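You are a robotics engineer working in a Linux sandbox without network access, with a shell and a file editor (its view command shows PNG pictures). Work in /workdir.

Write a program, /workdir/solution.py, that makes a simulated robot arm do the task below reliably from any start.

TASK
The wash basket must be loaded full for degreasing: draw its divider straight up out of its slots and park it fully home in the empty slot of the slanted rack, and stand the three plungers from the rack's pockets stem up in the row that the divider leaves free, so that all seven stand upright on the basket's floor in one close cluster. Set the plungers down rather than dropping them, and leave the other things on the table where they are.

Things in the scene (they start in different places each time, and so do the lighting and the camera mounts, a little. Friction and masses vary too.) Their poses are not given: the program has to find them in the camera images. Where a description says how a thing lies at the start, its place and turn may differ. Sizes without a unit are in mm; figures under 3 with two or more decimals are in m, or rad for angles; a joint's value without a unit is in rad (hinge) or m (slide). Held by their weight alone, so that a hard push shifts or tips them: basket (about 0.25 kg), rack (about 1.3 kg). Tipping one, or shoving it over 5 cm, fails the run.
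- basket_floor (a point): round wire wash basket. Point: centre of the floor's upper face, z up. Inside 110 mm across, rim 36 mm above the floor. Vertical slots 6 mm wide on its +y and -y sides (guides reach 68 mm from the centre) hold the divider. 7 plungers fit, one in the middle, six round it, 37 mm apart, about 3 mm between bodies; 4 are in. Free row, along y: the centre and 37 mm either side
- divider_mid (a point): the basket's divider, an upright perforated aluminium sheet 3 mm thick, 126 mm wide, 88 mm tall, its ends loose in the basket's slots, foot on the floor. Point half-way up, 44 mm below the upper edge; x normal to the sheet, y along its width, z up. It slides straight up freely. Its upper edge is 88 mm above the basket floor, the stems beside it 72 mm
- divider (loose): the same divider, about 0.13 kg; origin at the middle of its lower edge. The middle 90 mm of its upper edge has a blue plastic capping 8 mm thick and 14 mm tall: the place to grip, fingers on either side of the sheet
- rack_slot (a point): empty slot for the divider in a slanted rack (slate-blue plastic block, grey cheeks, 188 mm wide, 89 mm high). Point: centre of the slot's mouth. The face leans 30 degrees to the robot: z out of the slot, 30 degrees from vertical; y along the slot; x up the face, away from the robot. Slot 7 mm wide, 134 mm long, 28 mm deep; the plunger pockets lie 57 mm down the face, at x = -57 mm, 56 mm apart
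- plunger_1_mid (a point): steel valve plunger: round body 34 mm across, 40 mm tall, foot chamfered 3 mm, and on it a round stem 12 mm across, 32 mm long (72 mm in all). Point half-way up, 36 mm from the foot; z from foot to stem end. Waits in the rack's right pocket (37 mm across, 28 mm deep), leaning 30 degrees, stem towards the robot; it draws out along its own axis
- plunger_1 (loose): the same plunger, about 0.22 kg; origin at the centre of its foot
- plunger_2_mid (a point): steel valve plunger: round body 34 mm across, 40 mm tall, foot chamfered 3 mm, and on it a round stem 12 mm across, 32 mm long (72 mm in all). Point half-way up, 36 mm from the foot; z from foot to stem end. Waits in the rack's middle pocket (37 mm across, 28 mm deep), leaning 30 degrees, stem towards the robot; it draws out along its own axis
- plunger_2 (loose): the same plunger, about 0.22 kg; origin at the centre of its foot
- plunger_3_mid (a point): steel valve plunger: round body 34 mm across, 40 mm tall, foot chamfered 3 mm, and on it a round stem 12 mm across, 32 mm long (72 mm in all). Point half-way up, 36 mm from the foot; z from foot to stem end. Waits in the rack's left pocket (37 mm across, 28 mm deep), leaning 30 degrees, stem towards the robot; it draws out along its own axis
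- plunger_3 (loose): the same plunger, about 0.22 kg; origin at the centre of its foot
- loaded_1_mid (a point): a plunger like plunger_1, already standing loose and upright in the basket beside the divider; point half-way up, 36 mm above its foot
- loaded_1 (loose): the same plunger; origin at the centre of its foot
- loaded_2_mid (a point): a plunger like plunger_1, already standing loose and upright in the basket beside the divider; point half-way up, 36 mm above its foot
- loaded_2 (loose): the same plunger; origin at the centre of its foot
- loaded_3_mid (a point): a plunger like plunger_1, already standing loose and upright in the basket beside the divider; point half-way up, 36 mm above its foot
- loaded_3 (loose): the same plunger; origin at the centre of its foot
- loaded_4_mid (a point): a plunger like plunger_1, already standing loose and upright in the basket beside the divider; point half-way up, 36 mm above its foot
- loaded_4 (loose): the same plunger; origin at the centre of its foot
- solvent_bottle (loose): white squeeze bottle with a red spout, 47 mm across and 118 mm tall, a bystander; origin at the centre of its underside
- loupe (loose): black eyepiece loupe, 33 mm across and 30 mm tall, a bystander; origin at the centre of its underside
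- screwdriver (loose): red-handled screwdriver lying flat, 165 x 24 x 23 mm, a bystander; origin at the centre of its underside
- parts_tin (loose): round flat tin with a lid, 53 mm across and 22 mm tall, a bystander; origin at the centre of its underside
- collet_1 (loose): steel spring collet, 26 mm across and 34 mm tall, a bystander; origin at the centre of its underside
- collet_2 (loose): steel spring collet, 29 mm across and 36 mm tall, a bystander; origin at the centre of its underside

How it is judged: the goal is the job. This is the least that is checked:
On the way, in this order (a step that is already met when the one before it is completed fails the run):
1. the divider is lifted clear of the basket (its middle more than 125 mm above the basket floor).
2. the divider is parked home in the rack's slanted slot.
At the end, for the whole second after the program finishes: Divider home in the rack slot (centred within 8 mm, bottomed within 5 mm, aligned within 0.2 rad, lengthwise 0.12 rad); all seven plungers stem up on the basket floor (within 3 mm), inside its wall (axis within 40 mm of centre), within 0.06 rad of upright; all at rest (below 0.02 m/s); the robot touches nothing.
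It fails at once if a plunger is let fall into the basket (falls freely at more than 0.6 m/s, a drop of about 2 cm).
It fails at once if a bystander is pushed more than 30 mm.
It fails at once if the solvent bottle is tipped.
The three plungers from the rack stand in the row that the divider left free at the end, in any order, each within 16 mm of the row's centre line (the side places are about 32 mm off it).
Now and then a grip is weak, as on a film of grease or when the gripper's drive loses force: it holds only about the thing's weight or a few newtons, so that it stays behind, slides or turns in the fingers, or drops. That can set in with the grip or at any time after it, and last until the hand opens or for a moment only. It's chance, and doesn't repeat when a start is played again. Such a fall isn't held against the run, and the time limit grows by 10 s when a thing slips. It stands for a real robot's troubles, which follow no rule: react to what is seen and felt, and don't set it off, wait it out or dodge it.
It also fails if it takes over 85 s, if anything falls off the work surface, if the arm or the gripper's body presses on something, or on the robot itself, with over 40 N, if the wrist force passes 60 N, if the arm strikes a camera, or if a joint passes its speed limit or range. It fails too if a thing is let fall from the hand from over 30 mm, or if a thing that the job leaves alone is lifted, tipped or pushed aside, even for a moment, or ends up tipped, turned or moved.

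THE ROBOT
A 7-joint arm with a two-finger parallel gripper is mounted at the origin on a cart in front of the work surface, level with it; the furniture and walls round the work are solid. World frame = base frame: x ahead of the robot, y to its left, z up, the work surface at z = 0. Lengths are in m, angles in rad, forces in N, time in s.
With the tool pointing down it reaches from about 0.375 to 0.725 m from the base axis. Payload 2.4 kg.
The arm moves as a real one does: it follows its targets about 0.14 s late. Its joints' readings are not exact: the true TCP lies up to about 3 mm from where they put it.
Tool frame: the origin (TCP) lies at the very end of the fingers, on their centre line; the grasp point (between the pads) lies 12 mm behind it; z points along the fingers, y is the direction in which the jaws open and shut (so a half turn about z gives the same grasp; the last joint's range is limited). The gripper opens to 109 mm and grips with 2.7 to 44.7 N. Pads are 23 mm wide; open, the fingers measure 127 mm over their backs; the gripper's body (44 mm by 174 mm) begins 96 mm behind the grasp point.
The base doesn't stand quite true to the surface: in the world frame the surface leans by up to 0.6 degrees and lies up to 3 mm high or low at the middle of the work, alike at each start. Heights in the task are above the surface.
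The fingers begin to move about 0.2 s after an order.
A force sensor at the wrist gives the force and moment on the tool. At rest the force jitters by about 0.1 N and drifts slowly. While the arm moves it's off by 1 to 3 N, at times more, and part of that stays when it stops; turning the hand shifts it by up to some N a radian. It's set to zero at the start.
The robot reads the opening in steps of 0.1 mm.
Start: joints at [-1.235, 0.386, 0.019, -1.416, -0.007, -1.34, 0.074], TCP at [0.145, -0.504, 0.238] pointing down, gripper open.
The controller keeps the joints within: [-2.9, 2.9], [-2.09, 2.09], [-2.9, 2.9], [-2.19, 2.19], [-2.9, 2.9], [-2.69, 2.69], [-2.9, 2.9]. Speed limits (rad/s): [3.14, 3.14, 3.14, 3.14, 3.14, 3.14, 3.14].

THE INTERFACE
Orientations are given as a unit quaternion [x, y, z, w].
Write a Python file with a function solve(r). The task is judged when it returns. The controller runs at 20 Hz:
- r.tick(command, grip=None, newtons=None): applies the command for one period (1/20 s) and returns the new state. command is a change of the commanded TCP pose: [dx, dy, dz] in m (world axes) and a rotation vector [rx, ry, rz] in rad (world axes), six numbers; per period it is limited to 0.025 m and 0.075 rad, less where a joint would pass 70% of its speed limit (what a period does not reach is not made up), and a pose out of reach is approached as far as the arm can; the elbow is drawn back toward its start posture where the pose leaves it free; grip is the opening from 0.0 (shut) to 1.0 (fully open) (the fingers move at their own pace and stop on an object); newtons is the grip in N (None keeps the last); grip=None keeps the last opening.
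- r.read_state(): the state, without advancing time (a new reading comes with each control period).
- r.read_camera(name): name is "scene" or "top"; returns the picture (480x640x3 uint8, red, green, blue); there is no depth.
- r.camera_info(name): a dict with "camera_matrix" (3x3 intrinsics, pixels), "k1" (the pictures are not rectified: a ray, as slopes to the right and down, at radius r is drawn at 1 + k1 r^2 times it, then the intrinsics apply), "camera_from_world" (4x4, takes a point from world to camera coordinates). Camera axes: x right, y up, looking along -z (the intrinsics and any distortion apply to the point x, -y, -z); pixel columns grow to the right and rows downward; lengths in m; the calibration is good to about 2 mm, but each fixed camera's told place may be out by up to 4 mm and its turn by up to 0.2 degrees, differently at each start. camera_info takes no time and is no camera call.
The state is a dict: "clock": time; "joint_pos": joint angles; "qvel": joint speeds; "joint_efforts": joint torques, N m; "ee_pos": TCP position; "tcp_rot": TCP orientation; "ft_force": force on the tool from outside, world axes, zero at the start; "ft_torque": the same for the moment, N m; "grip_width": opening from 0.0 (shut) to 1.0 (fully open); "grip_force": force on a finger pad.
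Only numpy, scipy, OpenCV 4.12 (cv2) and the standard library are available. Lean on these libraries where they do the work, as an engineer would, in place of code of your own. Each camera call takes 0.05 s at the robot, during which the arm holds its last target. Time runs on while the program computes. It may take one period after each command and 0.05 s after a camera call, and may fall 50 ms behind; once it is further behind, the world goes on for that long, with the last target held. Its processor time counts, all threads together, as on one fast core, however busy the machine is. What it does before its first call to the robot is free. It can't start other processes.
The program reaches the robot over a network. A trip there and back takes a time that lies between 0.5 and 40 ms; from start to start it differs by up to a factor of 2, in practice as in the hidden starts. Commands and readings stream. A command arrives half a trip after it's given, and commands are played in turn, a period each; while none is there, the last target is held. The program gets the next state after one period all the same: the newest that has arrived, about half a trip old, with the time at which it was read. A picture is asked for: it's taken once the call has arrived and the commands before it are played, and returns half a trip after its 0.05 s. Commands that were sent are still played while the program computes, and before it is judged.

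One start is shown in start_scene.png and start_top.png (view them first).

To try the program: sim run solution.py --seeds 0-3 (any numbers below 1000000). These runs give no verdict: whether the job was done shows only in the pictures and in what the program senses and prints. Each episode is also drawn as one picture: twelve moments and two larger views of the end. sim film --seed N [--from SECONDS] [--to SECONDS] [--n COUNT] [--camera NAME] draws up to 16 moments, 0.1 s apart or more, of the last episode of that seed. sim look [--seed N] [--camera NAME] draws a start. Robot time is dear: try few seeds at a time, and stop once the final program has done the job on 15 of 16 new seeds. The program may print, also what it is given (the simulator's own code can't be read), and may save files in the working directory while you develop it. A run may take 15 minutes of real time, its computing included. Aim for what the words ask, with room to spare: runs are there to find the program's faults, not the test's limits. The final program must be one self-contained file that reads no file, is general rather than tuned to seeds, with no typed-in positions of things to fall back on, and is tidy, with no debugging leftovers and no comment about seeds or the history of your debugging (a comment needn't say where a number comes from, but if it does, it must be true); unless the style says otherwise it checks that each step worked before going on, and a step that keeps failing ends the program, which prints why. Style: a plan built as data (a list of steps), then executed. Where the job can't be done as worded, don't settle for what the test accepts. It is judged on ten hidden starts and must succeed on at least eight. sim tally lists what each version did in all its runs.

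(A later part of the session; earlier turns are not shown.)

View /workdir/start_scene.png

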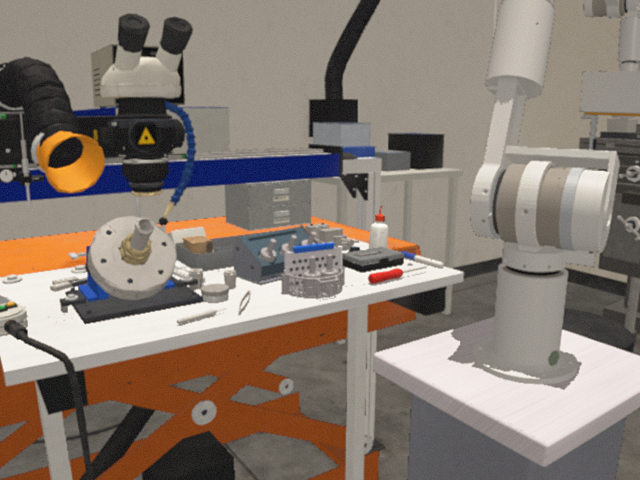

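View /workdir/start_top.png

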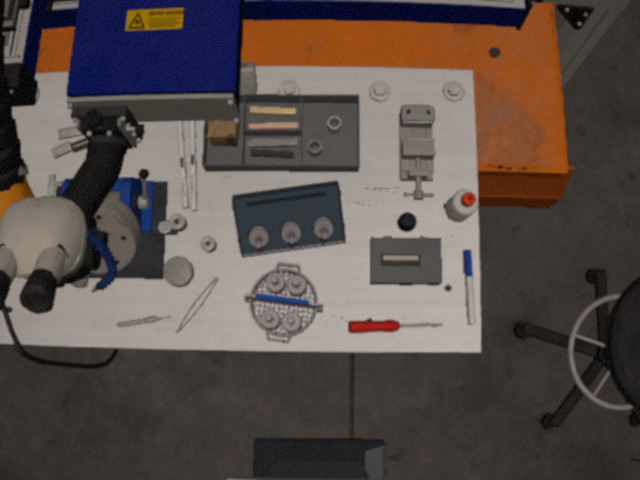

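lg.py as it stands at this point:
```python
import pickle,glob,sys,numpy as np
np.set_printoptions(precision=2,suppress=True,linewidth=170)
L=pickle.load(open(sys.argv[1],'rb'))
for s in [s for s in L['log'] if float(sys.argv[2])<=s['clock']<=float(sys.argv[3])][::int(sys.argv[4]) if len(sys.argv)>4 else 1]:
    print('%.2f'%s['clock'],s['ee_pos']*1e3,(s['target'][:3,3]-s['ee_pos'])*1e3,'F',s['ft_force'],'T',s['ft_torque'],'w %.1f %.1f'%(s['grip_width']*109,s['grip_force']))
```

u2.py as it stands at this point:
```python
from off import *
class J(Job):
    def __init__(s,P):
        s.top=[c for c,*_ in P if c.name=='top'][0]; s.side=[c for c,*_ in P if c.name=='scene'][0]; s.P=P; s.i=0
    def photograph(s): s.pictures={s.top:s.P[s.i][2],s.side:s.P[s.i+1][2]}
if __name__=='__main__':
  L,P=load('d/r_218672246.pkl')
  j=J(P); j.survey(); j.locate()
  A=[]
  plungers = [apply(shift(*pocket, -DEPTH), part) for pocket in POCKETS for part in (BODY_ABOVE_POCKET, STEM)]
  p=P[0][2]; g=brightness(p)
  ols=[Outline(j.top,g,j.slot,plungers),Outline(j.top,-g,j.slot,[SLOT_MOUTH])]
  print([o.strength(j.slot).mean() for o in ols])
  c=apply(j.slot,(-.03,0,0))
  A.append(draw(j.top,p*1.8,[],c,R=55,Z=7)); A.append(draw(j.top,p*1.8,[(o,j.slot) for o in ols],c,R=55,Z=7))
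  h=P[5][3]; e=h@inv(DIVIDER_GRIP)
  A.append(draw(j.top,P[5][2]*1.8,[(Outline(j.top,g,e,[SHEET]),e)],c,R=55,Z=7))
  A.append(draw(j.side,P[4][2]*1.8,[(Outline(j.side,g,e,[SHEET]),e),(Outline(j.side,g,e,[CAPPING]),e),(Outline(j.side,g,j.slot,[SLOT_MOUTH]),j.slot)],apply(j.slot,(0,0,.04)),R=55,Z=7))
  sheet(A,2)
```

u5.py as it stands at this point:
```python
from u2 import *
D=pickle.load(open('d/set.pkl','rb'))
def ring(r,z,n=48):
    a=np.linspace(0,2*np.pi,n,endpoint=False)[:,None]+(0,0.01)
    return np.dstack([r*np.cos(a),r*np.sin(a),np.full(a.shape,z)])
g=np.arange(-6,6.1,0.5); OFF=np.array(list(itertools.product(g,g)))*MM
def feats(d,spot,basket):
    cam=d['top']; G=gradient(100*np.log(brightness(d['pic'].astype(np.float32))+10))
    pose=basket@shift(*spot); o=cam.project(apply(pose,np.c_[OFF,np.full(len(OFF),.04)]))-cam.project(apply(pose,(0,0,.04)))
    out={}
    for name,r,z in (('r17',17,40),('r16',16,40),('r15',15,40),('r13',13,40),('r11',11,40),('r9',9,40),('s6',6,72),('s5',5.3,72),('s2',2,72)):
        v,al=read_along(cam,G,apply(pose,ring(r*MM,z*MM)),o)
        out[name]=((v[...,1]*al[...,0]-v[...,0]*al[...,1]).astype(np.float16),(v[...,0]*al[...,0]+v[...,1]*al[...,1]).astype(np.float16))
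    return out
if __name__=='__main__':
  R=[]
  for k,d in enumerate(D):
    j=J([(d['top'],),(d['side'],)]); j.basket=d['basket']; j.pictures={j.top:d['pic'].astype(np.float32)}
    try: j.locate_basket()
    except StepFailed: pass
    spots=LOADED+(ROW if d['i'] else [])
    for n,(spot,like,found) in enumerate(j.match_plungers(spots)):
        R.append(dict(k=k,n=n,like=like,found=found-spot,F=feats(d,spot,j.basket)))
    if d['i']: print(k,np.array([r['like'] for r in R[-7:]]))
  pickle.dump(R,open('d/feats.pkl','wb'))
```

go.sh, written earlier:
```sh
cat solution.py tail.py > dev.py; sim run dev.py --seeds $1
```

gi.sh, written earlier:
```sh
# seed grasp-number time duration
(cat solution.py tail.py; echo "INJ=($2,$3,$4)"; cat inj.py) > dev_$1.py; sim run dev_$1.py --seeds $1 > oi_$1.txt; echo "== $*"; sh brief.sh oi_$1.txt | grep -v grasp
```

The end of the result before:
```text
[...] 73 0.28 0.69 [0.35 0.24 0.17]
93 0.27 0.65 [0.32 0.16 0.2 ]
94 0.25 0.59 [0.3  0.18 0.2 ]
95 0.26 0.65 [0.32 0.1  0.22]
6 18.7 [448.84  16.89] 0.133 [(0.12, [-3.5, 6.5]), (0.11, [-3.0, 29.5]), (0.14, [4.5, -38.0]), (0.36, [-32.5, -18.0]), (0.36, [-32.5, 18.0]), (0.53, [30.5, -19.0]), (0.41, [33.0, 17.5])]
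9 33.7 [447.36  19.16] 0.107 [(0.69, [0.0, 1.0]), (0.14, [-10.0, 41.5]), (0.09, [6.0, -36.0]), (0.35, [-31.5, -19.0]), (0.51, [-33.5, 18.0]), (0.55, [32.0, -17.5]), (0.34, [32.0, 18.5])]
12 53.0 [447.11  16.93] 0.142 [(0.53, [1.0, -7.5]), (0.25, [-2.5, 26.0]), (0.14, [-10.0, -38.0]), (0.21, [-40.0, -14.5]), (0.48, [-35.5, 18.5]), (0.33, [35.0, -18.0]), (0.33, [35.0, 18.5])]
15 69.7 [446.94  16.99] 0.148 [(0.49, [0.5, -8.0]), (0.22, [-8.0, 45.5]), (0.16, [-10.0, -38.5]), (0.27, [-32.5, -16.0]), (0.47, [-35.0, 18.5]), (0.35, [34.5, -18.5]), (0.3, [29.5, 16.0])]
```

```bash
cd /workdir && bash go.sh 111; cat gi.sh inj.py
```

```text
seed 111: ran (68.45 s, 1.18 s of it while the program computed)
  peaks (forces smoothed over 0.04 s; joint_speed as a share of its limit): {'wrist_N': 7.5, 'joint_speed': 0.48}
  printed:
      0.0 s  survey: done
      3.9 s  align cameras: done
      3.9 s  locate: done
      8.9 s  draw divider: done
     16.4 s  park divider: done
     18.5 s  check divider: seen 0.2 mm above home, 2.8 mm along the slot
     18.5 s  locate basket: done
     23.8 s  pick plunger 1: done
     31.2 s  place plunger 1: done
     33.6 s  check plunger 1: standing at (0.0, 1.5) mm from the centre
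     39.0 s  pick plunger 2: done
     49.1 s  place plunger 2: done
     51.5 s  check plunger 2: standing at (0.0, 1.5), (0.0, 36.8) mm from the centre
     56.7 s  pick plunger 3: done
     64.2 s  place plunger 3: done
     66.6 s  check plunger 3: standing at (-0.5, 1.5), (0.0, 36.8), (0.0, -35.2) mm from the centre
     66.6 s  check loaded plungers: done
    The divider is parked and the basket is full.
    saved d/r_219649267.pkl
seed 111 drawn, picture: /workdir/pics/film_57_111.png
1 run
# seed grasp-number time duration
(sed 's|for n in (1, 2, 3):|for n in (1,):|' solution.py; cat tail.py; echo "INJ=($2,$3,$4)"; cat inj.py) > dev_$1.py; sim run dev_$1.py --seeds $1 > oi_$1.txt; echo "== $*"; sh brief.sh oi_$1.txt | grep -v grasp

_Arm_init=Arm.__init__
class _Proxy:
    def __init__(s,r,arm): s.r=r; s.arm=arm; s.n=0; s.t=0; s.was=False
    def __getattr__(s,k): return getattr(s.r,k)
    def tick(s,c,g,n):
        h=s.arm.held_width>0
        if h and not s.was: s.n+=1; s.t=0; s.w=s.arm.held_width
        s.was=h; s.t+=1
        if h and s.n==INJ[0] and INJ[1]<=s.t*.05+.2<INJ[1]+INJ[2]: g=(s.w+.0022)/STROKE
        return s.r.tick(c,g,n)
def _init(s,r): _Arm_init(s,r); s.robot=_Proxy(r,s)
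Arm.__init__=_init
```

```bash
cd /workdir && python3 lg.py d/r_219649267.pkl 41.8 49 4; cat > u19.py <<'E'
from u2 import *
L,P=load('d/r_219649267.pkl'); j=J(P); hand=P[2][3]; half=P[2][1]['grip_width']*109/2
far = -np.sign(apply(inv(hand), j.side.position)[1]); pad = box((-11.5, 11.5), (far * half, far * (half + 2)), (-56, 0))
o=[Outline(j.top, brightness(P[2][2]), hand, [HAND_BODY],keep=lambda point: far * point[1] > 55 * MM),Outline(j.side, -brightness(P[3][2]), hand, [pad])]
print([x.strength(hand).mean() for x in o])
A=[draw(j.top,P[2][2]*1.3,[(o[0],hand)],apply(hand,o[0].samples[:,0].mean(0)),R=40,Z=8),draw(j.side,P[3][2]*1.3,[(o[1],hand)],apply(hand,(0,0,-.02)),R=40,Z=8)]
j.survey(); j.locate(); j.i=len(P)-2; j.photograph(); j.locate_basket()
A.append(draw(j.top,P[-2][2]*1.6,[],j.basket[:3,3],R=40,Z=8))
sheet(A,3)
E
python3 u19.py
```

View /workdir/d/t.png

```text
41.83 [445.58  60.31 158.61] [-0.05 -0.26  0.02] F [-0.06 -0.28 -2.08] T [-0.37  0.07  0.02] w 11.1 42.0
42.27 [446.15  61.13 156.36] [ 0.15  3.34 -8.97] F [-0.34 -0.58 -2.01] T [-0.34  0.09  0.  ] w 11.1 42.0
42.47 [446.59  65.99 144.6 ] [ 0.18  1.14 -5.24] F [-0.05 -0.03 -1.97] T [-0.37  0.09  0.01] w 11.1 42.0
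42.67 [447.14  67.11 133.93] [ -0.37   0.02 -12.46] F [-0.42 -0.34 -1.05] T [-0.35  0.08  0.01] w 11.1 42.0
42.87 [446.86  67.19 110.97] [ -0.09  -0.07 -12.5 ] F [-0.63 -0.45 -1.43] T [-0.4   0.09 -0.  ] w 11.1 42.0
43.07 [446.67  67.13  96.68] [ 0.1  -0.01 -2.04] F [-0.62 -0.12 -3.2 ] T [-0.39  0.07 -0.01] w 11.1 42.0
43.27 [447.04  67.48  94.91] [-0.27 -0.35 -0.28] F [ 0.08 -0.29 -1.78] T [-0.37  0.07 -0.  ] w 11.1 42.0
43.47 [446.82  67.35  94.27] [-0.05 -0.22  0.36] F [-0.37 -0.53 -2.15] T [-0.37  0.07  0.01] w 11.1 42.0
43.67 [446.62  67.27  93.76] [ 0.15 -0.14  0.88] F [-0.22 -0.3  -2.1 ] T [-0.38  0.07  0.  ] w 11.1 42.0
43.87 [446.67  67.23  93.98] [ 0.1  -0.11  0.66] F [-0.41 -0.21 -2.31] T [-0.37  0.07 -0.01] w 11.1 42.0
44.07 [446.86  67.22  93.88] [-0.09 -0.09 -1.44] F [-0.32 -0.07 -2.03] T [-0.37  0.07 -0.  ] w 11.1 42.0
44.27 [447.23  67.14  92.6 ] [-0.46 -0.01 -3.1 ] F [ 0.23 -0.06 -2.03] T [-0.38  0.09  0.  ] w 11.1 42.0
44.47 [447.02  66.96  89.14] [-0.25  0.17 -2.57] F [ 0.28 -0.82 -1.98] T [-0.37  0.08 -0.  ] w 11.1 42.0
44.67 [447.07  67.11  86.16] [-0.3   0.02 -2.53] F [-0.56 -1.14  3.4 ] T [-0.18  0.11  0.02] w 11.1 42.0
44.87 [447.03  66.7   85.93] [0.04 0.41 0.23] F [-0.24 -0.62  4.44] T [0.04 0.02 0.01] w 11.1 42.0
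45.07 [446.85  66.75  86.15] [1.01 0.21 3.02] F [ 0.55 -0.51  0.59] T [-0.13 -0.13 -0.05] w 11.1 42.0
45.27 [448.38  67.59  87.94] [ 1.83 -1.07  1.22] F [ 0.48 -0.38 -2.99] T [-0.37  0.05 -0.02] w 11.1 42.0
45.47 [449.7   67.09  88.63] [ 0.51 -0.57  0.53] F [-0.12 -0.53 -2.04] T [-0.37  0.07 -0.  ] w 11.1 42.0
45.67 [449.93  66.72  88.62] [ 0.28 -0.2   0.55] F [ 0.06 -0.52 -2.57] T [-0.37  0.07  0.  ] w 11.1 42.0
45.87 [450.2   66.65  89.02] [ 0.01 -0.13 -0.55] F [-0.01 -0.48 -2.43] T [-0.36  0.08  0.01] w 11.1 42.0
46.07 [452.02  66.43  88.88] [-1.8   0.09 -3.17] F [ 0.51 -0.62 -2.26] T [-0.37  0.04 -0.01] w 11.1 42.0
46.27 [451.55  66.33  86.35] [-1.33  0.19 -4.41] F [-0.33 -1.46  2.75] T [-0.18  0.11  0.02] w 11.1 42.0
46.47 [450.46  64.84  85.22] [1.08 1.48 1.12] F [-0.28 -0.6  -1.51] T [-0.46  0.09 -0.01] w 11.1 42.0
46.67 [451.59  63.96  83.57] [-0.06  2.35 -4.05] F [-0.77 -0.86 -1.91] T [-0.6   0.25  0.04] w 11.1 42.0
46.87 [452.55  63.92  77.1 ] [-1.01  2.39 -4.4 ] F [ 0.13 -2.71 -0.89] T [-0.98  0.12 -0.02] w 11.1 42.0
47.07 [452.31  64.15  70.16] [-0.83  1.72 -4.28] F [ 0.24 -4.88 -1.04] T [-1.32  0.07 -0.06] w 11.1 42.0
47.27 [451.92  65.26  63.4 ] [-0.39 -0.06 -3.14] F [ 0.41 -4.05 -2.01] T [-1.13  0.01 -0.05] w 11.1 42.0
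47.47 [451.77  65.13  59.72] [-0.22 -0.45 -1.43] F [ 0.28 -3.83 -1.61] T [-1.05  0.01 -0.05] w 11.1 42.0
47.67 [451.67  65.01  57.65] [-0.09 -0.76 -1.31] F [ 0.28 -2.96 -1.45] T [-0.92  0.   -0.05] w 11.1 42.0
47.87 [451.57  64.88  55.65] [ 0.02 -0.88 -1.28] F [ 0.21 -2.23 -1.78] T [-0.77  0.01 -0.04] w 11.1 42.0
48.07 [451.5   64.77  53.65] [ 0.09 -0.85 -1.25] F [ 0.1  -1.35 -2.47] T [-0.65  0.03 -0.03] w 11.1 42.0
48.27 [451.58  64.77  51.68] [ 0.01 -0.85 -1.25] F [ 0.01 -1.65 -1.71] T [-0.65  0.04 -0.03] w 11.1 42.0
48.47 [451.74  64.67  51.23] [-0.13  0.1   0.04] F [-0.64 -1.72  3.32] T [-0.31  0.2   0.04] w 11.1 42.0
48.67 [451.73  64.67  51.21] [-0.12  0.11  0.57] F [-0.64 -1.77  5.09] T [-0.23  0.15  0.03] w 11.1 42.0
48.87 [451.56  67.79  51.06] [ 0.05 -3.02  0.72] F [0.82 1.06 0.66] T [-0.11  0.    0.  ] w 18.6 0.0
[np.float32(1.8422558), np.float32(2.785956)]
```

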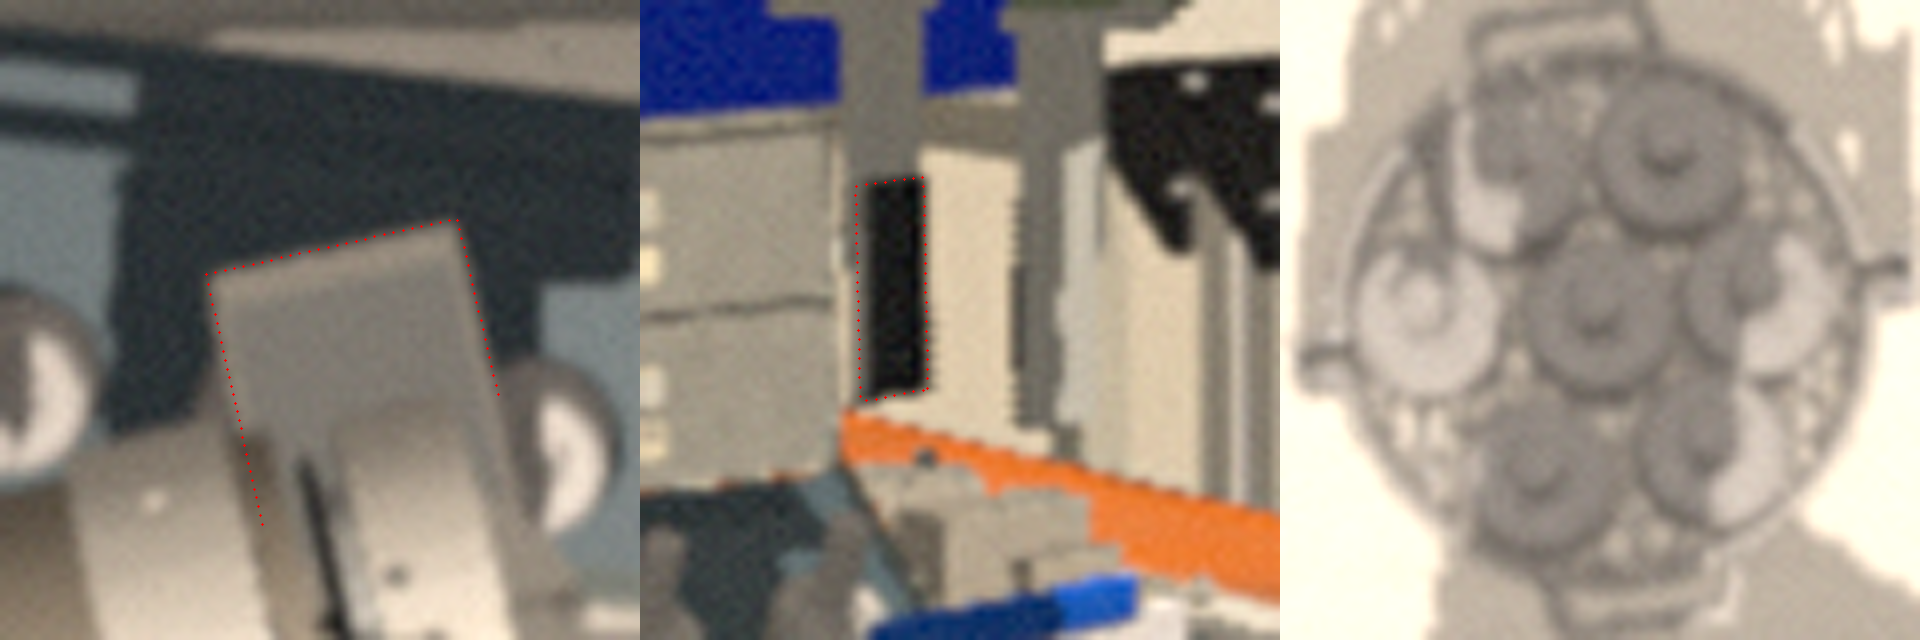

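```bash
cd /workdir && grep -h "^INJ" dev_25.py dev_29.py dev_22.py; set -- $(grep -h "^INJ" dev_29.py | tr -c '0-9.' ' '); bash gi.sh 29 $1 $2 $3; sim run solution.py --seeds 200-203 > o_200.txt; grep -v ": done$" o_200.txt
```

```text
INJ=(2,2.8,0.4)
INJ=(2,2.4,0.4)
INJ=(2,1.9,0.4)
== 29 2 2.4 0.4
seed 29: ran (36.88 s, 0.65 s of it while the program computed)
  peaks (forces smoothed over 0.04 s; joint_speed as a share of its limit): {'wrist_N': 9.61, 'joint_speed': 0.47}
    Putting it back for a new grip: the grip weakened.
     20.5 s  check divider: seen 0.6 mm above home, 0.1 mm along the slot
     35.0 s  check plunger 1: standing at (-0.5, -1.0) mm from the centre
    The divider is parked and the basket is full.
      
    saved d/r_219761796.pkl
1 run
seed 200: ran (65.46 s, 0.52 s of it while the program computed)
  peaks (forces smoothed over 0.04 s; joint_speed as a share of its limit): {'wrist_N': 8.65, 'joint_speed': 0.48}
  printed:
    Putting it back for a new grip: the grip weakened.
     18.5 s  check divider: seen 1.5 mm above home, 0.6 mm along the slot
     33.7 s  check plunger 1: standing at (0.5, -1.5) mm from the centre
     49.0 s  check plunger 2: standing at (0.5, -1.5), (0.5, 33.5) mm from the centre
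     63.7 s  check plunger 3: standing at (0.5, -1.5), (0.0, 33.5), (1.0, -37.5) mm from the centre
    The divider is parked and the basket is full.
seed 201: ran (63.38 s, 0.49 s of it while the program computed)
  peaks (forces smoothed over 0.04 s; joint_speed as a share of its limit): {'wrist_N': 5.56, 'joint_speed': 0.5}
  printed:
     17.0 s  check divider: seen 0.7 mm above home, 0.5 mm along the slot
     31.9 s  check plunger 1: standing at (-0.5, 2.5) mm from the centre
     46.7 s  check plunger 2: standing at (-0.5, 2.5), (-0.5, 38.0) mm from the centre
     61.6 s  check plunger 3: standing at (-0.5, 2.5), (0.0, 38.0), (0.0, -32.0) mm from the centre
    The divider is parked and the basket is full.
seed 202: ran (64.31 s, 0.56 s of it while the program computed)
  peaks (forces smoothed over 0.04 s; joint_speed as a share of its limit): {'wrist_N': 9.42, 'joint_speed': 0.47}
  printed:
     16.9 s  check divider: seen 1.6 mm above home, 1.3 mm along the slot
     32.2 s  check plunger 1: standing at (-0.5, -1.0) mm from the centre
     47.6 s  check plunger 2: standing at (-0.5, -1.0), (-1.0, 34.5) mm from the centre
     62.5 s  check plunger 3: standing at (-0.5, -1.5), (-1.0, 34.5), (-0.5, -37.5) mm from the centre
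    The divider is parked and the basket is full.
seed 203: ran (66.91 s, 0.55 s of it while the program computed)
  peaks (forces smoothed over 0.04 s; joint_speed as a share of its limit): {'wrist_N': 9.07, 'joint_speed': 0.47}
  printed:
    Putting it back for a new grip: the grip weakened.
     20.9 s  check divider: seen 0.8 mm above home, 2.2 mm along the slot
     35.7 s  check plunger 1: standing at (-1.0, -1.5) mm from the centre
     50.5 s  check plunger 2: standing at (-1.0, -1.5), (-1.5, 34.5) mm from the centre
     65.1 s  check plunger 3: standing at (-1.0, -1.5), (-1.0, 34.5), (-1.0, -38.0) mm from the centre
    The divider is parked and the basket is full.
seed 200 drawn, picture: /workdir/pics/film_62_200.png
seed 201 drawn, picture: /workdir/pics/film_62_201.png
seed 202 drawn, picture: /workdir/pics/film_62_202.png
seed 203 drawn, picture: /workdir/pics/film_62_203.png
4 run
```

```bash
cd /workdir && cat > u20.py <<'E'
from u2 import *
from u5 import D
import before_tidy as O
for a,b in ((69,70),(72,73),(92,93),(97,98),(66,67),(113,114)):
    d=D[b]; out=[]
    for cls in (O.Job,Job):
        j=cls.__new__(cls); j.top,j.side=d['top'],d['side']; j.slot=d['slot']; j.basket=d['divider']; j.standing={}
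        j.pictures={j.top:d['pic'].astype(np.float32),j.side:d['spic'].astype(np.float32)}; j.reference={j.top:D[a]['pic'].astype(np.float32),j.side:D[a]['spic'].astype(np.float32)}
        j.locate_basket()
        try: p=j.find_fallen_plunger(); out.append(f'{p[:3,3]*1e3} {p[:3,2]}')
        except Exception as e: out.append(repr(e))
    print(b,*out,sep=' | ')
E
python3 u20.py
```

```bash
cd /workdir && sim run solution.py --seeds 204-209 > o_204.txt; grep -v ": done$" o_204.txt | grep -v "plunger [12]: standing\|drawn\|printed"
```

```text
70 | [462.33  89.99  13.36] [-0.17  0.75  0.64] | [462.33  89.99  13.36] [-0.17  0.75  0.64]
73 | [479.45   7.89   1.03] [-0.15 -0.06  0.99] | [479.45   7.89   1.03] [-0.15 -0.06  0.99]
93 | [460.36  92.99  19.8 ] [-0.32 -0.93  0.19] | [460.36  92.99  19.8 ] [-0.32 -0.93  0.19]
98 | [477.5   49.41  22.4 ] [ 0.13 -0.99 -0.1 ] | [477.5   49.41  22.4 ] [ 0.13 -0.99 -0.1 ]
67 | [498.62 106.87  21.94] [ 0.79 -0.59 -0.17] | [498.62 106.87  21.94] [ 0.79 -0.59 -0.17]
114 | [567.09 -73.28  16.91] [-1.    0.02  0.03] | [567.09 -73.28  16.91] [-1.    0.02  0.03]
```

```text
seed 204: ran (63.59 s, 0.73 s of it while the program computed)
  peaks (forces smoothed over 0.04 s; joint_speed as a share of its limit): {'wrist_N': 8.44, 'joint_speed': 0.48}
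     16.7 s  check divider: seen 1.1 mm above home, 0.4 mm along the slot
     61.8 s  check plunger 3: standing at (-1.0, 1.0), (-0.5, 36.0), (-1.0, -35.0) mm from the centre
    The divider is parked and the basket is full.
seed 205: ran (64.49 s, 0.58 s of it while the program computed)
  peaks (forces smoothed over 0.04 s; joint_speed as a share of its limit): {'wrist_N': 5.87, 'joint_speed': 0.48}
     16.6 s  check divider: seen -0.3 mm above home, 1.6 mm along the slot
     45.3 s  place plunger 2: done, after it had slid 13 mm and turned 0.04 rad in the fingers
     62.7 s  check plunger 3: standing at (-0.5, -3.5), (0.0, 36.0), (0.0, -38.0) mm from the centre
    The divider is parked and the basket is full.
seed 206: ran (64.45 s, 0.65 s of it while the program computed)
  peaks (forces smoothed over 0.04 s; joint_speed as a share of its limit): {'wrist_N': 5.8, 'joint_speed': 0.49}
     16.6 s  check divider: seen 1.8 mm above home, -1.4 mm along the slot
    Putting it back for a new grip: the grip weakened.
     62.7 s  check plunger 3: standing at (-0.5, -0.5), (0.0, 35.8), (-1.5, -37.5) mm from the centre
    The divider is parked and the basket is full.
seed 207: ran (64.46 s, 0.51 s of it while the program computed)
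  peaks (forces smoothed over 0.04 s; joint_speed as a share of its limit): {'wrist_N': 5.73, 'joint_speed': 0.48}
     17.1 s  check divider: seen 1.1 mm above home, 0.3 mm along the slot
     62.7 s  check plunger 3: standing at (0.5, -1.5), (-0.5, 35.0), (0.0, -38.0) mm from the centre
    The divider is parked and the basket is full.
seed 208: ran (63.2 s, 0.6 s of it while the program computed)
  peaks (forces smoothed over 0.04 s; joint_speed as a share of its limit): {'wrist_N': 9.17, 'joint_speed': 0.48}
     16.6 s  check divider: seen 1.0 mm above home, -0.1 mm along the slot
     61.4 s  check plunger 3: standing at (0.0, -0.5), (0.0, 36.0), (0.0, -36.0) mm from the centre
    The divider is parked and the basket is full.
seed 209: ran (64.06 s, 0.67 s of it while the program computed)
  peaks (forces smoothed over 0.04 s; joint_speed as a share of its limit): {'wrist_N': 6.35, 'joint_speed': 0.48}
     17.6 s  check divider: seen 0.8 mm above home, 0.3 mm along the slot
     62.3 s  check plunger 3: standing at (-0.5, 1.5), (-1.0, 37.5), (-1.0, -33.5) mm from the centre
    The divider is parked and the basket is full.
6 run
```

```bash
cd /workdir && sim run solution.py --seeds 210-215 > o_210.txt; grep -v ": done$" o_210.txt | grep -v "plunger [12]: standing\|drawn\|printed"; sim tally | tail -2
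python3 - <<'E'
import cv2,glob,numpy as np
T=[];S=[]
for n in range(200,216):
    im=cv2.imread(sorted(glob.glob(f'pics/film_*_{n}.png'))[-1])
    a=cv2.resize(im[815:975,215:385],(450,424),interpolation=cv2.INTER_CUBIC); cv2.putText(a,str(n),(4,22),0,.8,(0,0,255),2); T.append(a)
    a=cv2.resize(im[855:985,780:990],(462,286),interpolation=cv2.INTER_CUBIC); cv2.putText(a,str(n),(4,22),0,.8,(0,0,255),2); S.append(a)
for name,A in (('d/t.png',T),('d/s.png',S)): cv2.imwrite(name,np.vstack([np.hstack(A[i:i+4]) for i in range(0,16,4)]))
E
```

View /workdir/d/t.png

View /workdir/d/s.png

```text
seed 210: ran (63.7 s, 0.55 s of it while the program computed)
  peaks (forces smoothed over 0.04 s; joint_speed as a share of its limit): {'wrist_N': 8.23, 'joint_speed': 0.49}
     17.1 s  check divider: seen 1.4 mm above home, 1.4 mm along the slot
     61.9 s  check plunger 3: standing at (0.0, 0.0), (1.0, 37.5), (0.5, -36.0) mm from the centre
    The divider is parked and the basket is full.
seed 211: ran (64.2 s, 0.56 s of it while the program computed)
  peaks (forces smoothed over 0.04 s; joint_speed as a share of its limit): {'wrist_N': 7.74, 'joint_speed': 0.48}
     16.5 s  check divider: seen 1.3 mm above home, -0.6 mm along the slot
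    Putting it back for a new grip: the grip weakened.
     62.4 s  check plunger 3: standing at (-0.5, 0.0), (1.0, 37.0), (-1.0, -36.0) mm from the centre
    The divider is parked and the basket is full.
seed 212: ran (66.21 s, 0.52 s of it while the program computed)
  peaks (forces smoothed over 0.04 s; joint_speed as a share of its limit): {'wrist_N': 9.41, 'joint_speed': 0.48}
     18.1 s  check divider: seen 1.0 mm above home, -0.1 mm along the slot
    Putting it back for a new grip: the grip weakened.
     64.4 s  check plunger 3: standing at (-0.5, -1.5), (-0.5, 34.5), (0.0, -36.8) mm from the centre
    The divider is parked and the basket is full.
seed 213: ran (65.92 s, 0.53 s of it while the program computed)
  peaks (forces smoothed over 0.04 s; joint_speed as a share of its limit): {'wrist_N': 8.79, 'joint_speed': 0.49}
     16.8 s  check divider: seen 0.9 mm above home, 0.3 mm along the slot
    Putting it back for a new grip: the grip weakened.
    Putting it back for a new grip: the grip weakened.
     64.2 s  check plunger 3: standing at (-1.5, 1.0), (-1.5, 38.0), (-1.5, -34.0) mm from the centre
    The divider is parked and the basket is full.
seed 214: ran (67.08 s, 0.49 s of it while the program computed)
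  peaks (forces smoothed over 0.04 s; joint_speed as a share of its limit): {'wrist_N': 14.65, 'joint_speed': 0.49}
     20.4 s  check divider: seen 1.1 mm above home, 0.9 mm along the slot
     65.3 s  check plunger 3: standing at (-1.5, 0.0), (-1.0, 38.0), (0.0, -34.0) mm from the centre
    The divider is parked and the basket is full.
seed 215: ran (64.63 s, 0.49 s of it while the program computed)
  peaks (forces smoothed over 0.04 s; joint_speed as a share of its limit): {'wrist_N': 7.12, 'joint_speed': 0.5}
     17.9 s  check divider: seen 0.6 mm above home, 0.5 mm along the slot
     62.9 s  check plunger 3: standing at (-0.5, -1.5), (-0.5, 34.5), (-0.5, -38.0) mm from the centre
    The divider is parked and the basket is full.
6 run
version 30, dev_29.py: 1 runs, on seeds 29; peak wrist force 10 N, highest fall 0 mm, largest shift of a thing to be left alone 0 mm
version 31, solution.py as it stands: 16 runs, on seeds 200-215; peak wrist force 15 N, highest fall 0 mm, largest shift of a thing to be left alone 0 mm
```

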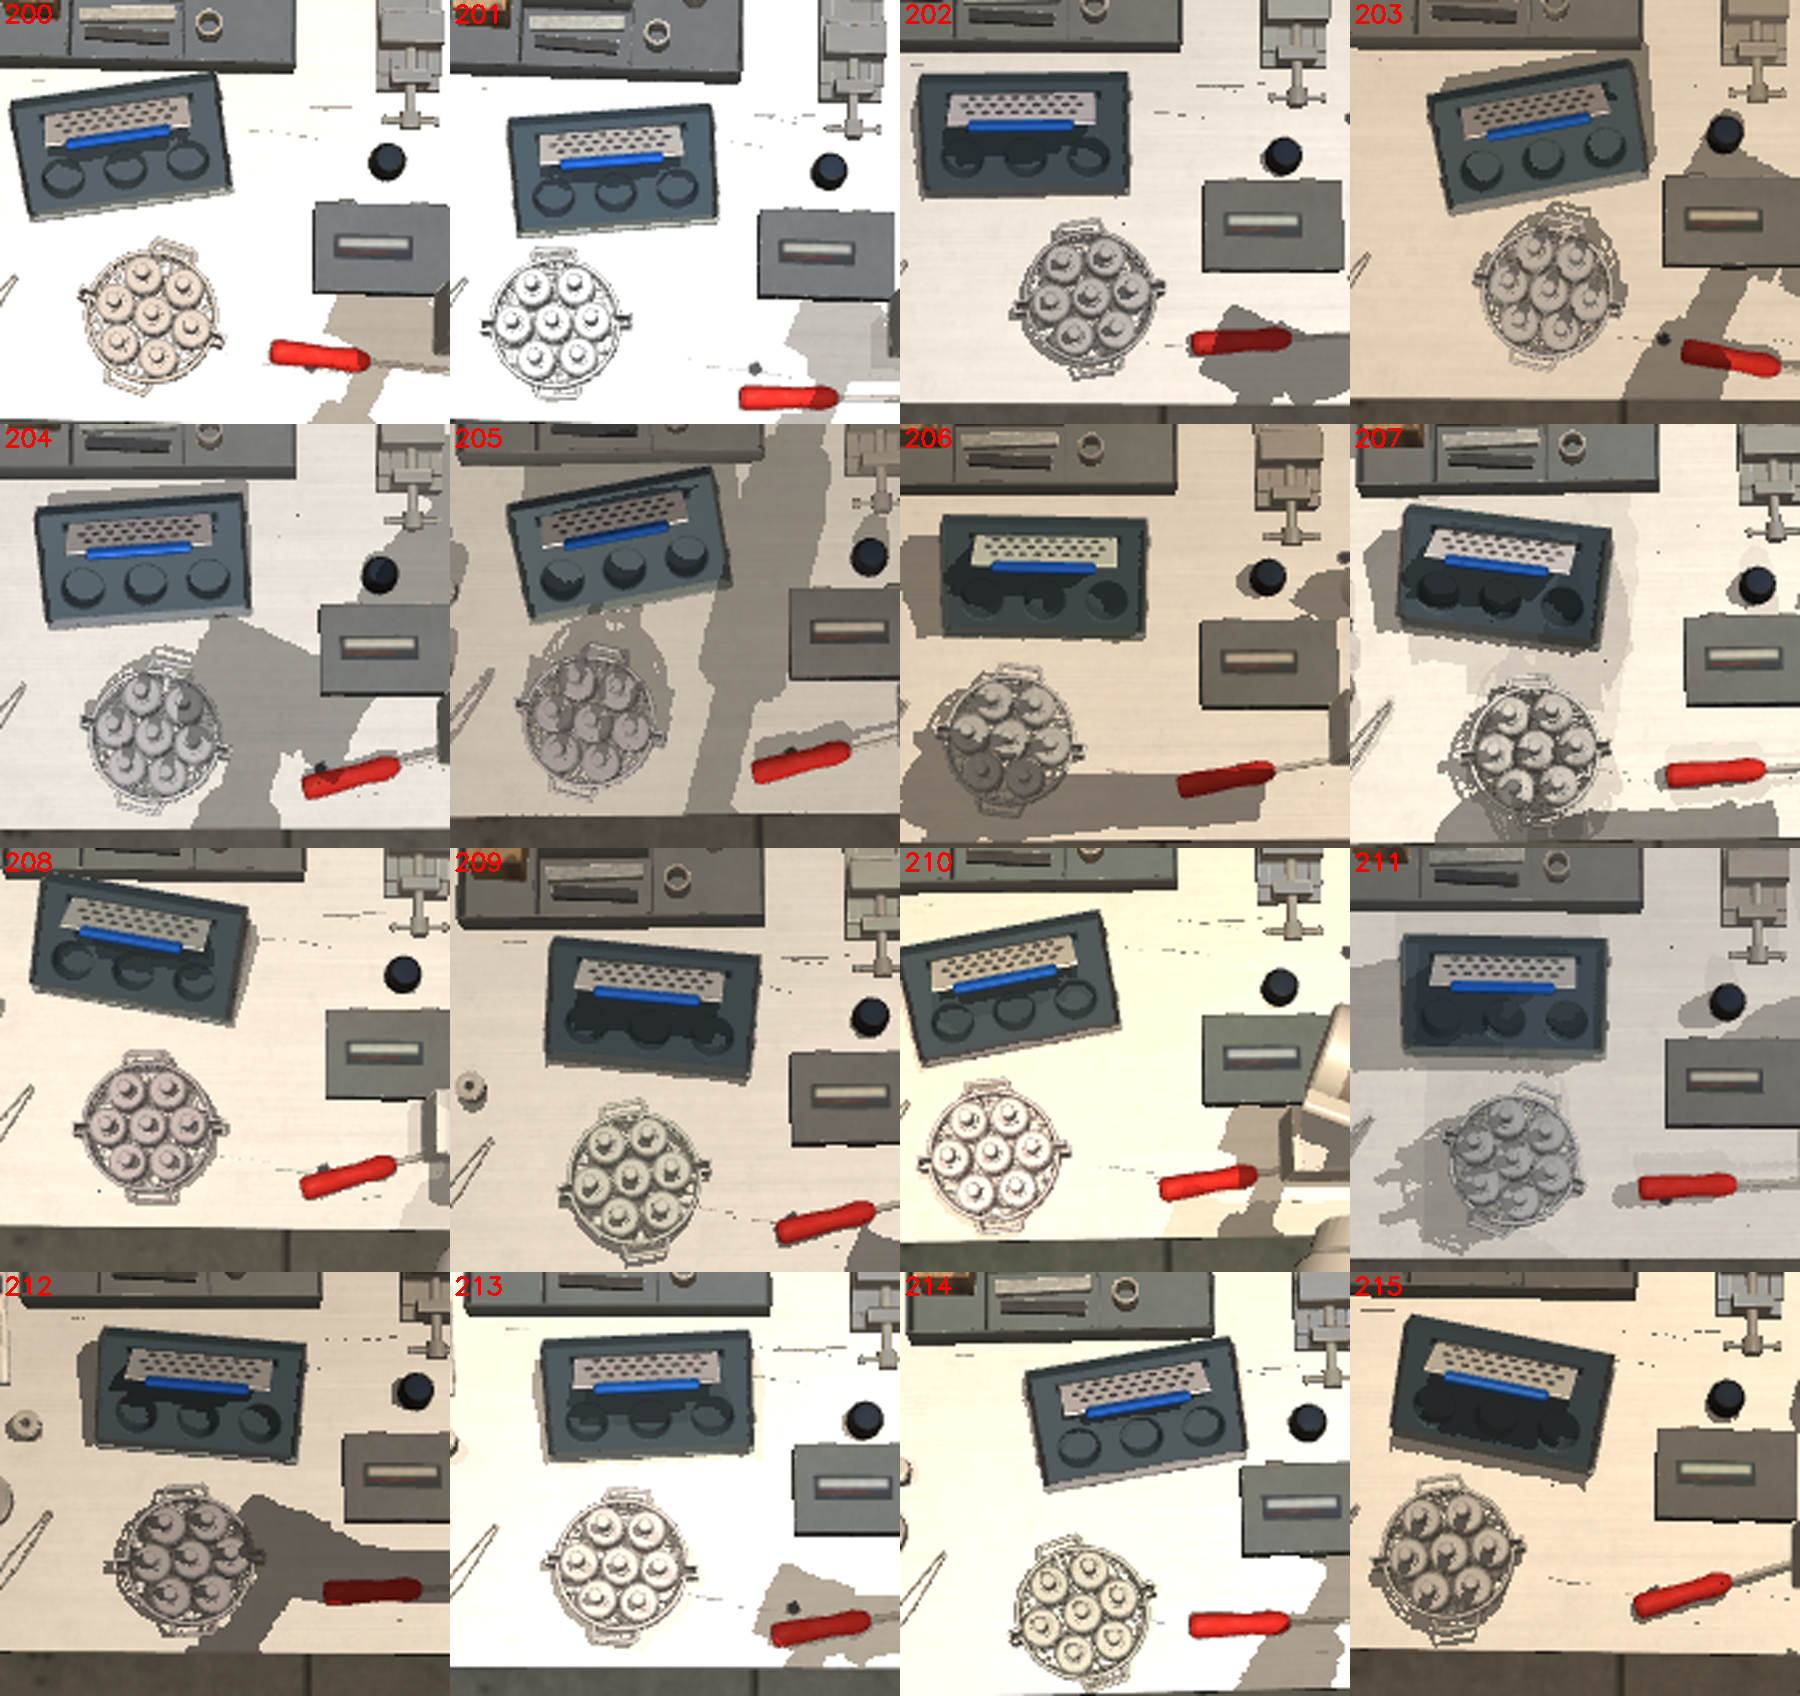

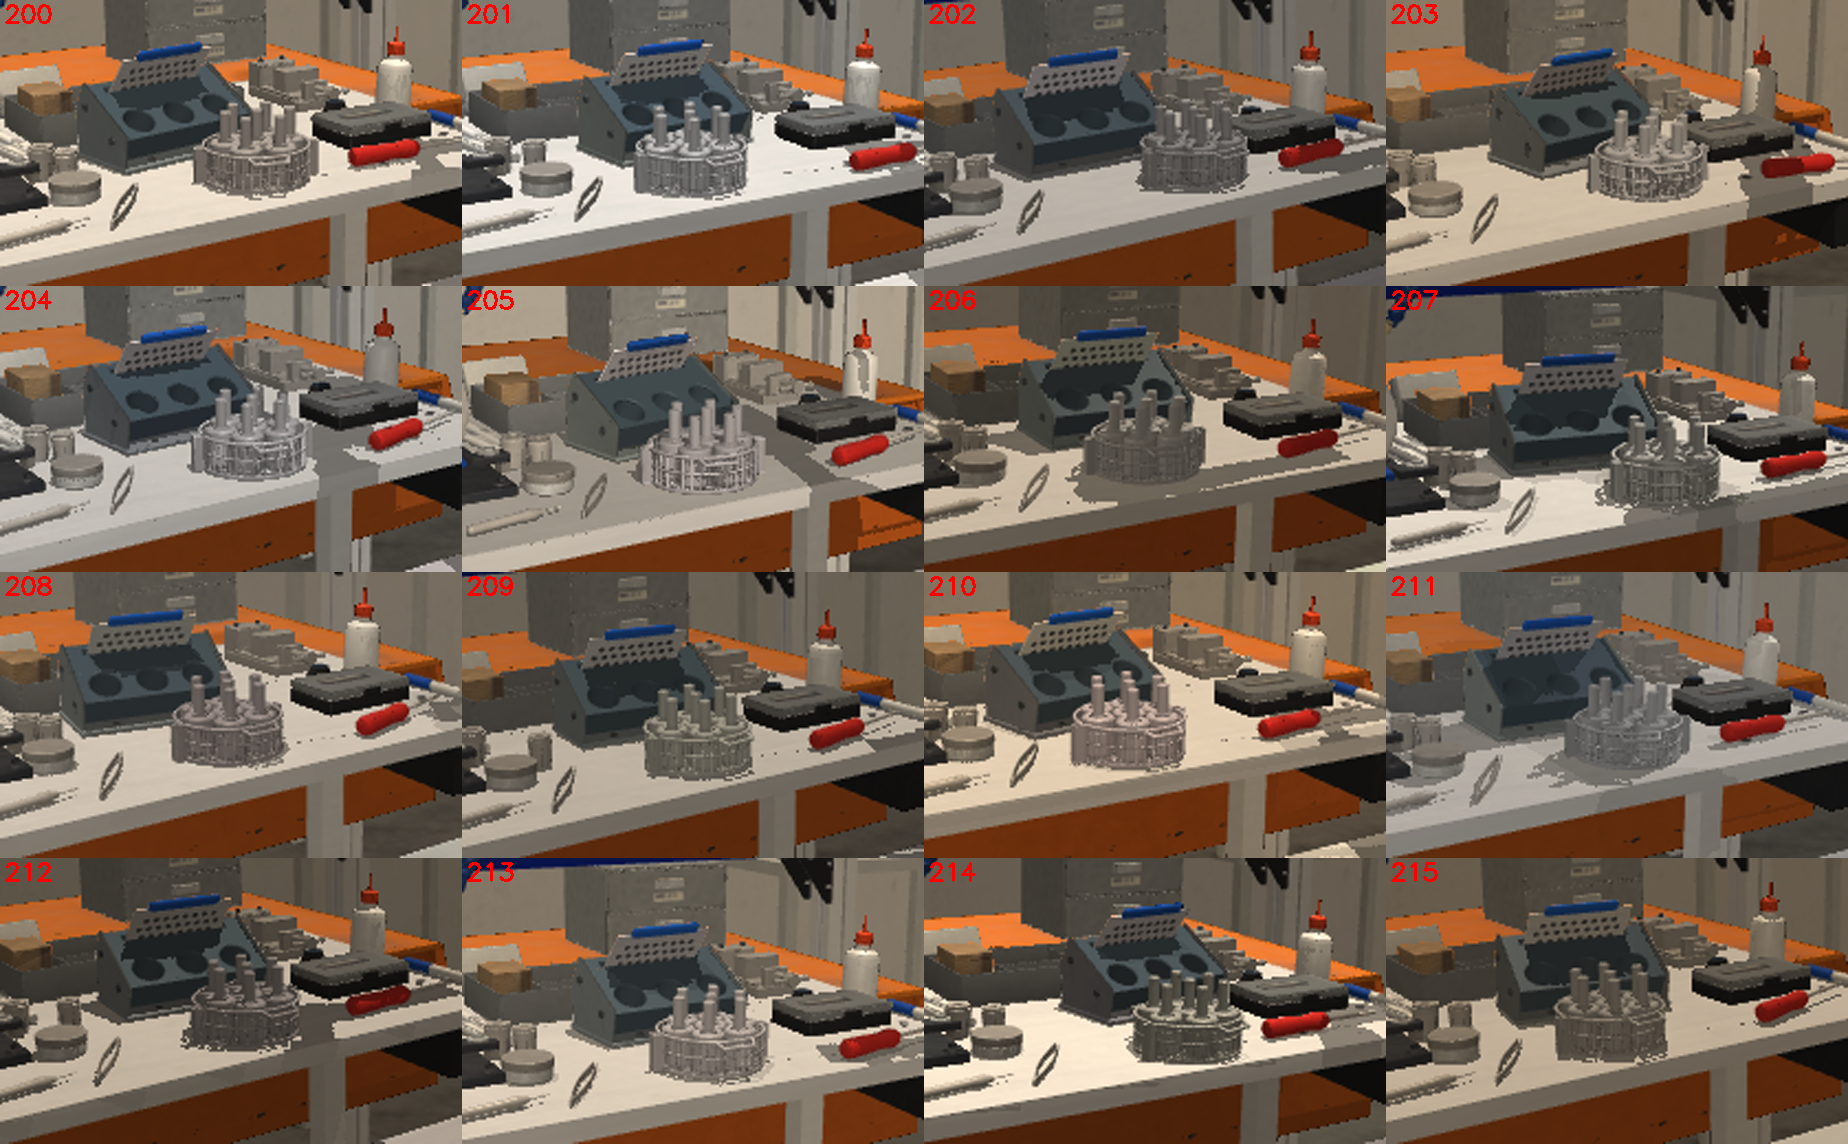

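```bash
cd /workdir && cat o_200.txt o_204.txt o_210.txt | awk '/^seed .*ran/{s=$2} /draw divider/{a=$1} /park divider/{printf "%s park %.1f", s, $1-a} /pick plunger/{a=$1} /place plunger/{printf " place %.1f",$1-a} /basket is full/{print ""}'; cat o_200.txt o_204.txt o_210.txt | grep -c "Putting"; grep -n -i "seed\|debug\|open(" solution.py; python3 -m pyflakes solution.py 2>&1 | head -3
```

```text
200: park 5.5 place 7.5 place 7.6 place 7.4
201: park 5.6 place 7.2 place 7.3 place 7.3
202: park 5.8 place 7.4 place 7.2 place 7.1
203: park 7.4 place 7.3 place 7.2 place 7.2
204: park 5.6 place 7.3 place 7.6 place 7.4
205: park 5.6 place 7.1 place 8.4 place 7.3
206: park 5.7 place 7.3 place 7.3 place 7.2
207: park 5.6 place 7.4 place 7.7 place 7.4
208: park 5.8 place 7.6 place 7.6 place 7.1
209: park 5.9 place 7.2 place 7.6 place 7.2
210: park 5.5 place 7.3 place 7.6 place 7.3
211: park 5.6 place 7.3 place 7.2 place 7.2
212: park 5.8 place 7.0 place 7.6 place 7.1
213: park 5.6 place 7.2 place 7.3 place 7.3
214: park 9.1 place 7.2 place 7.5 place 7.2
215: park 5.7 place 7.1 place 7.5 place 7.4
7
```

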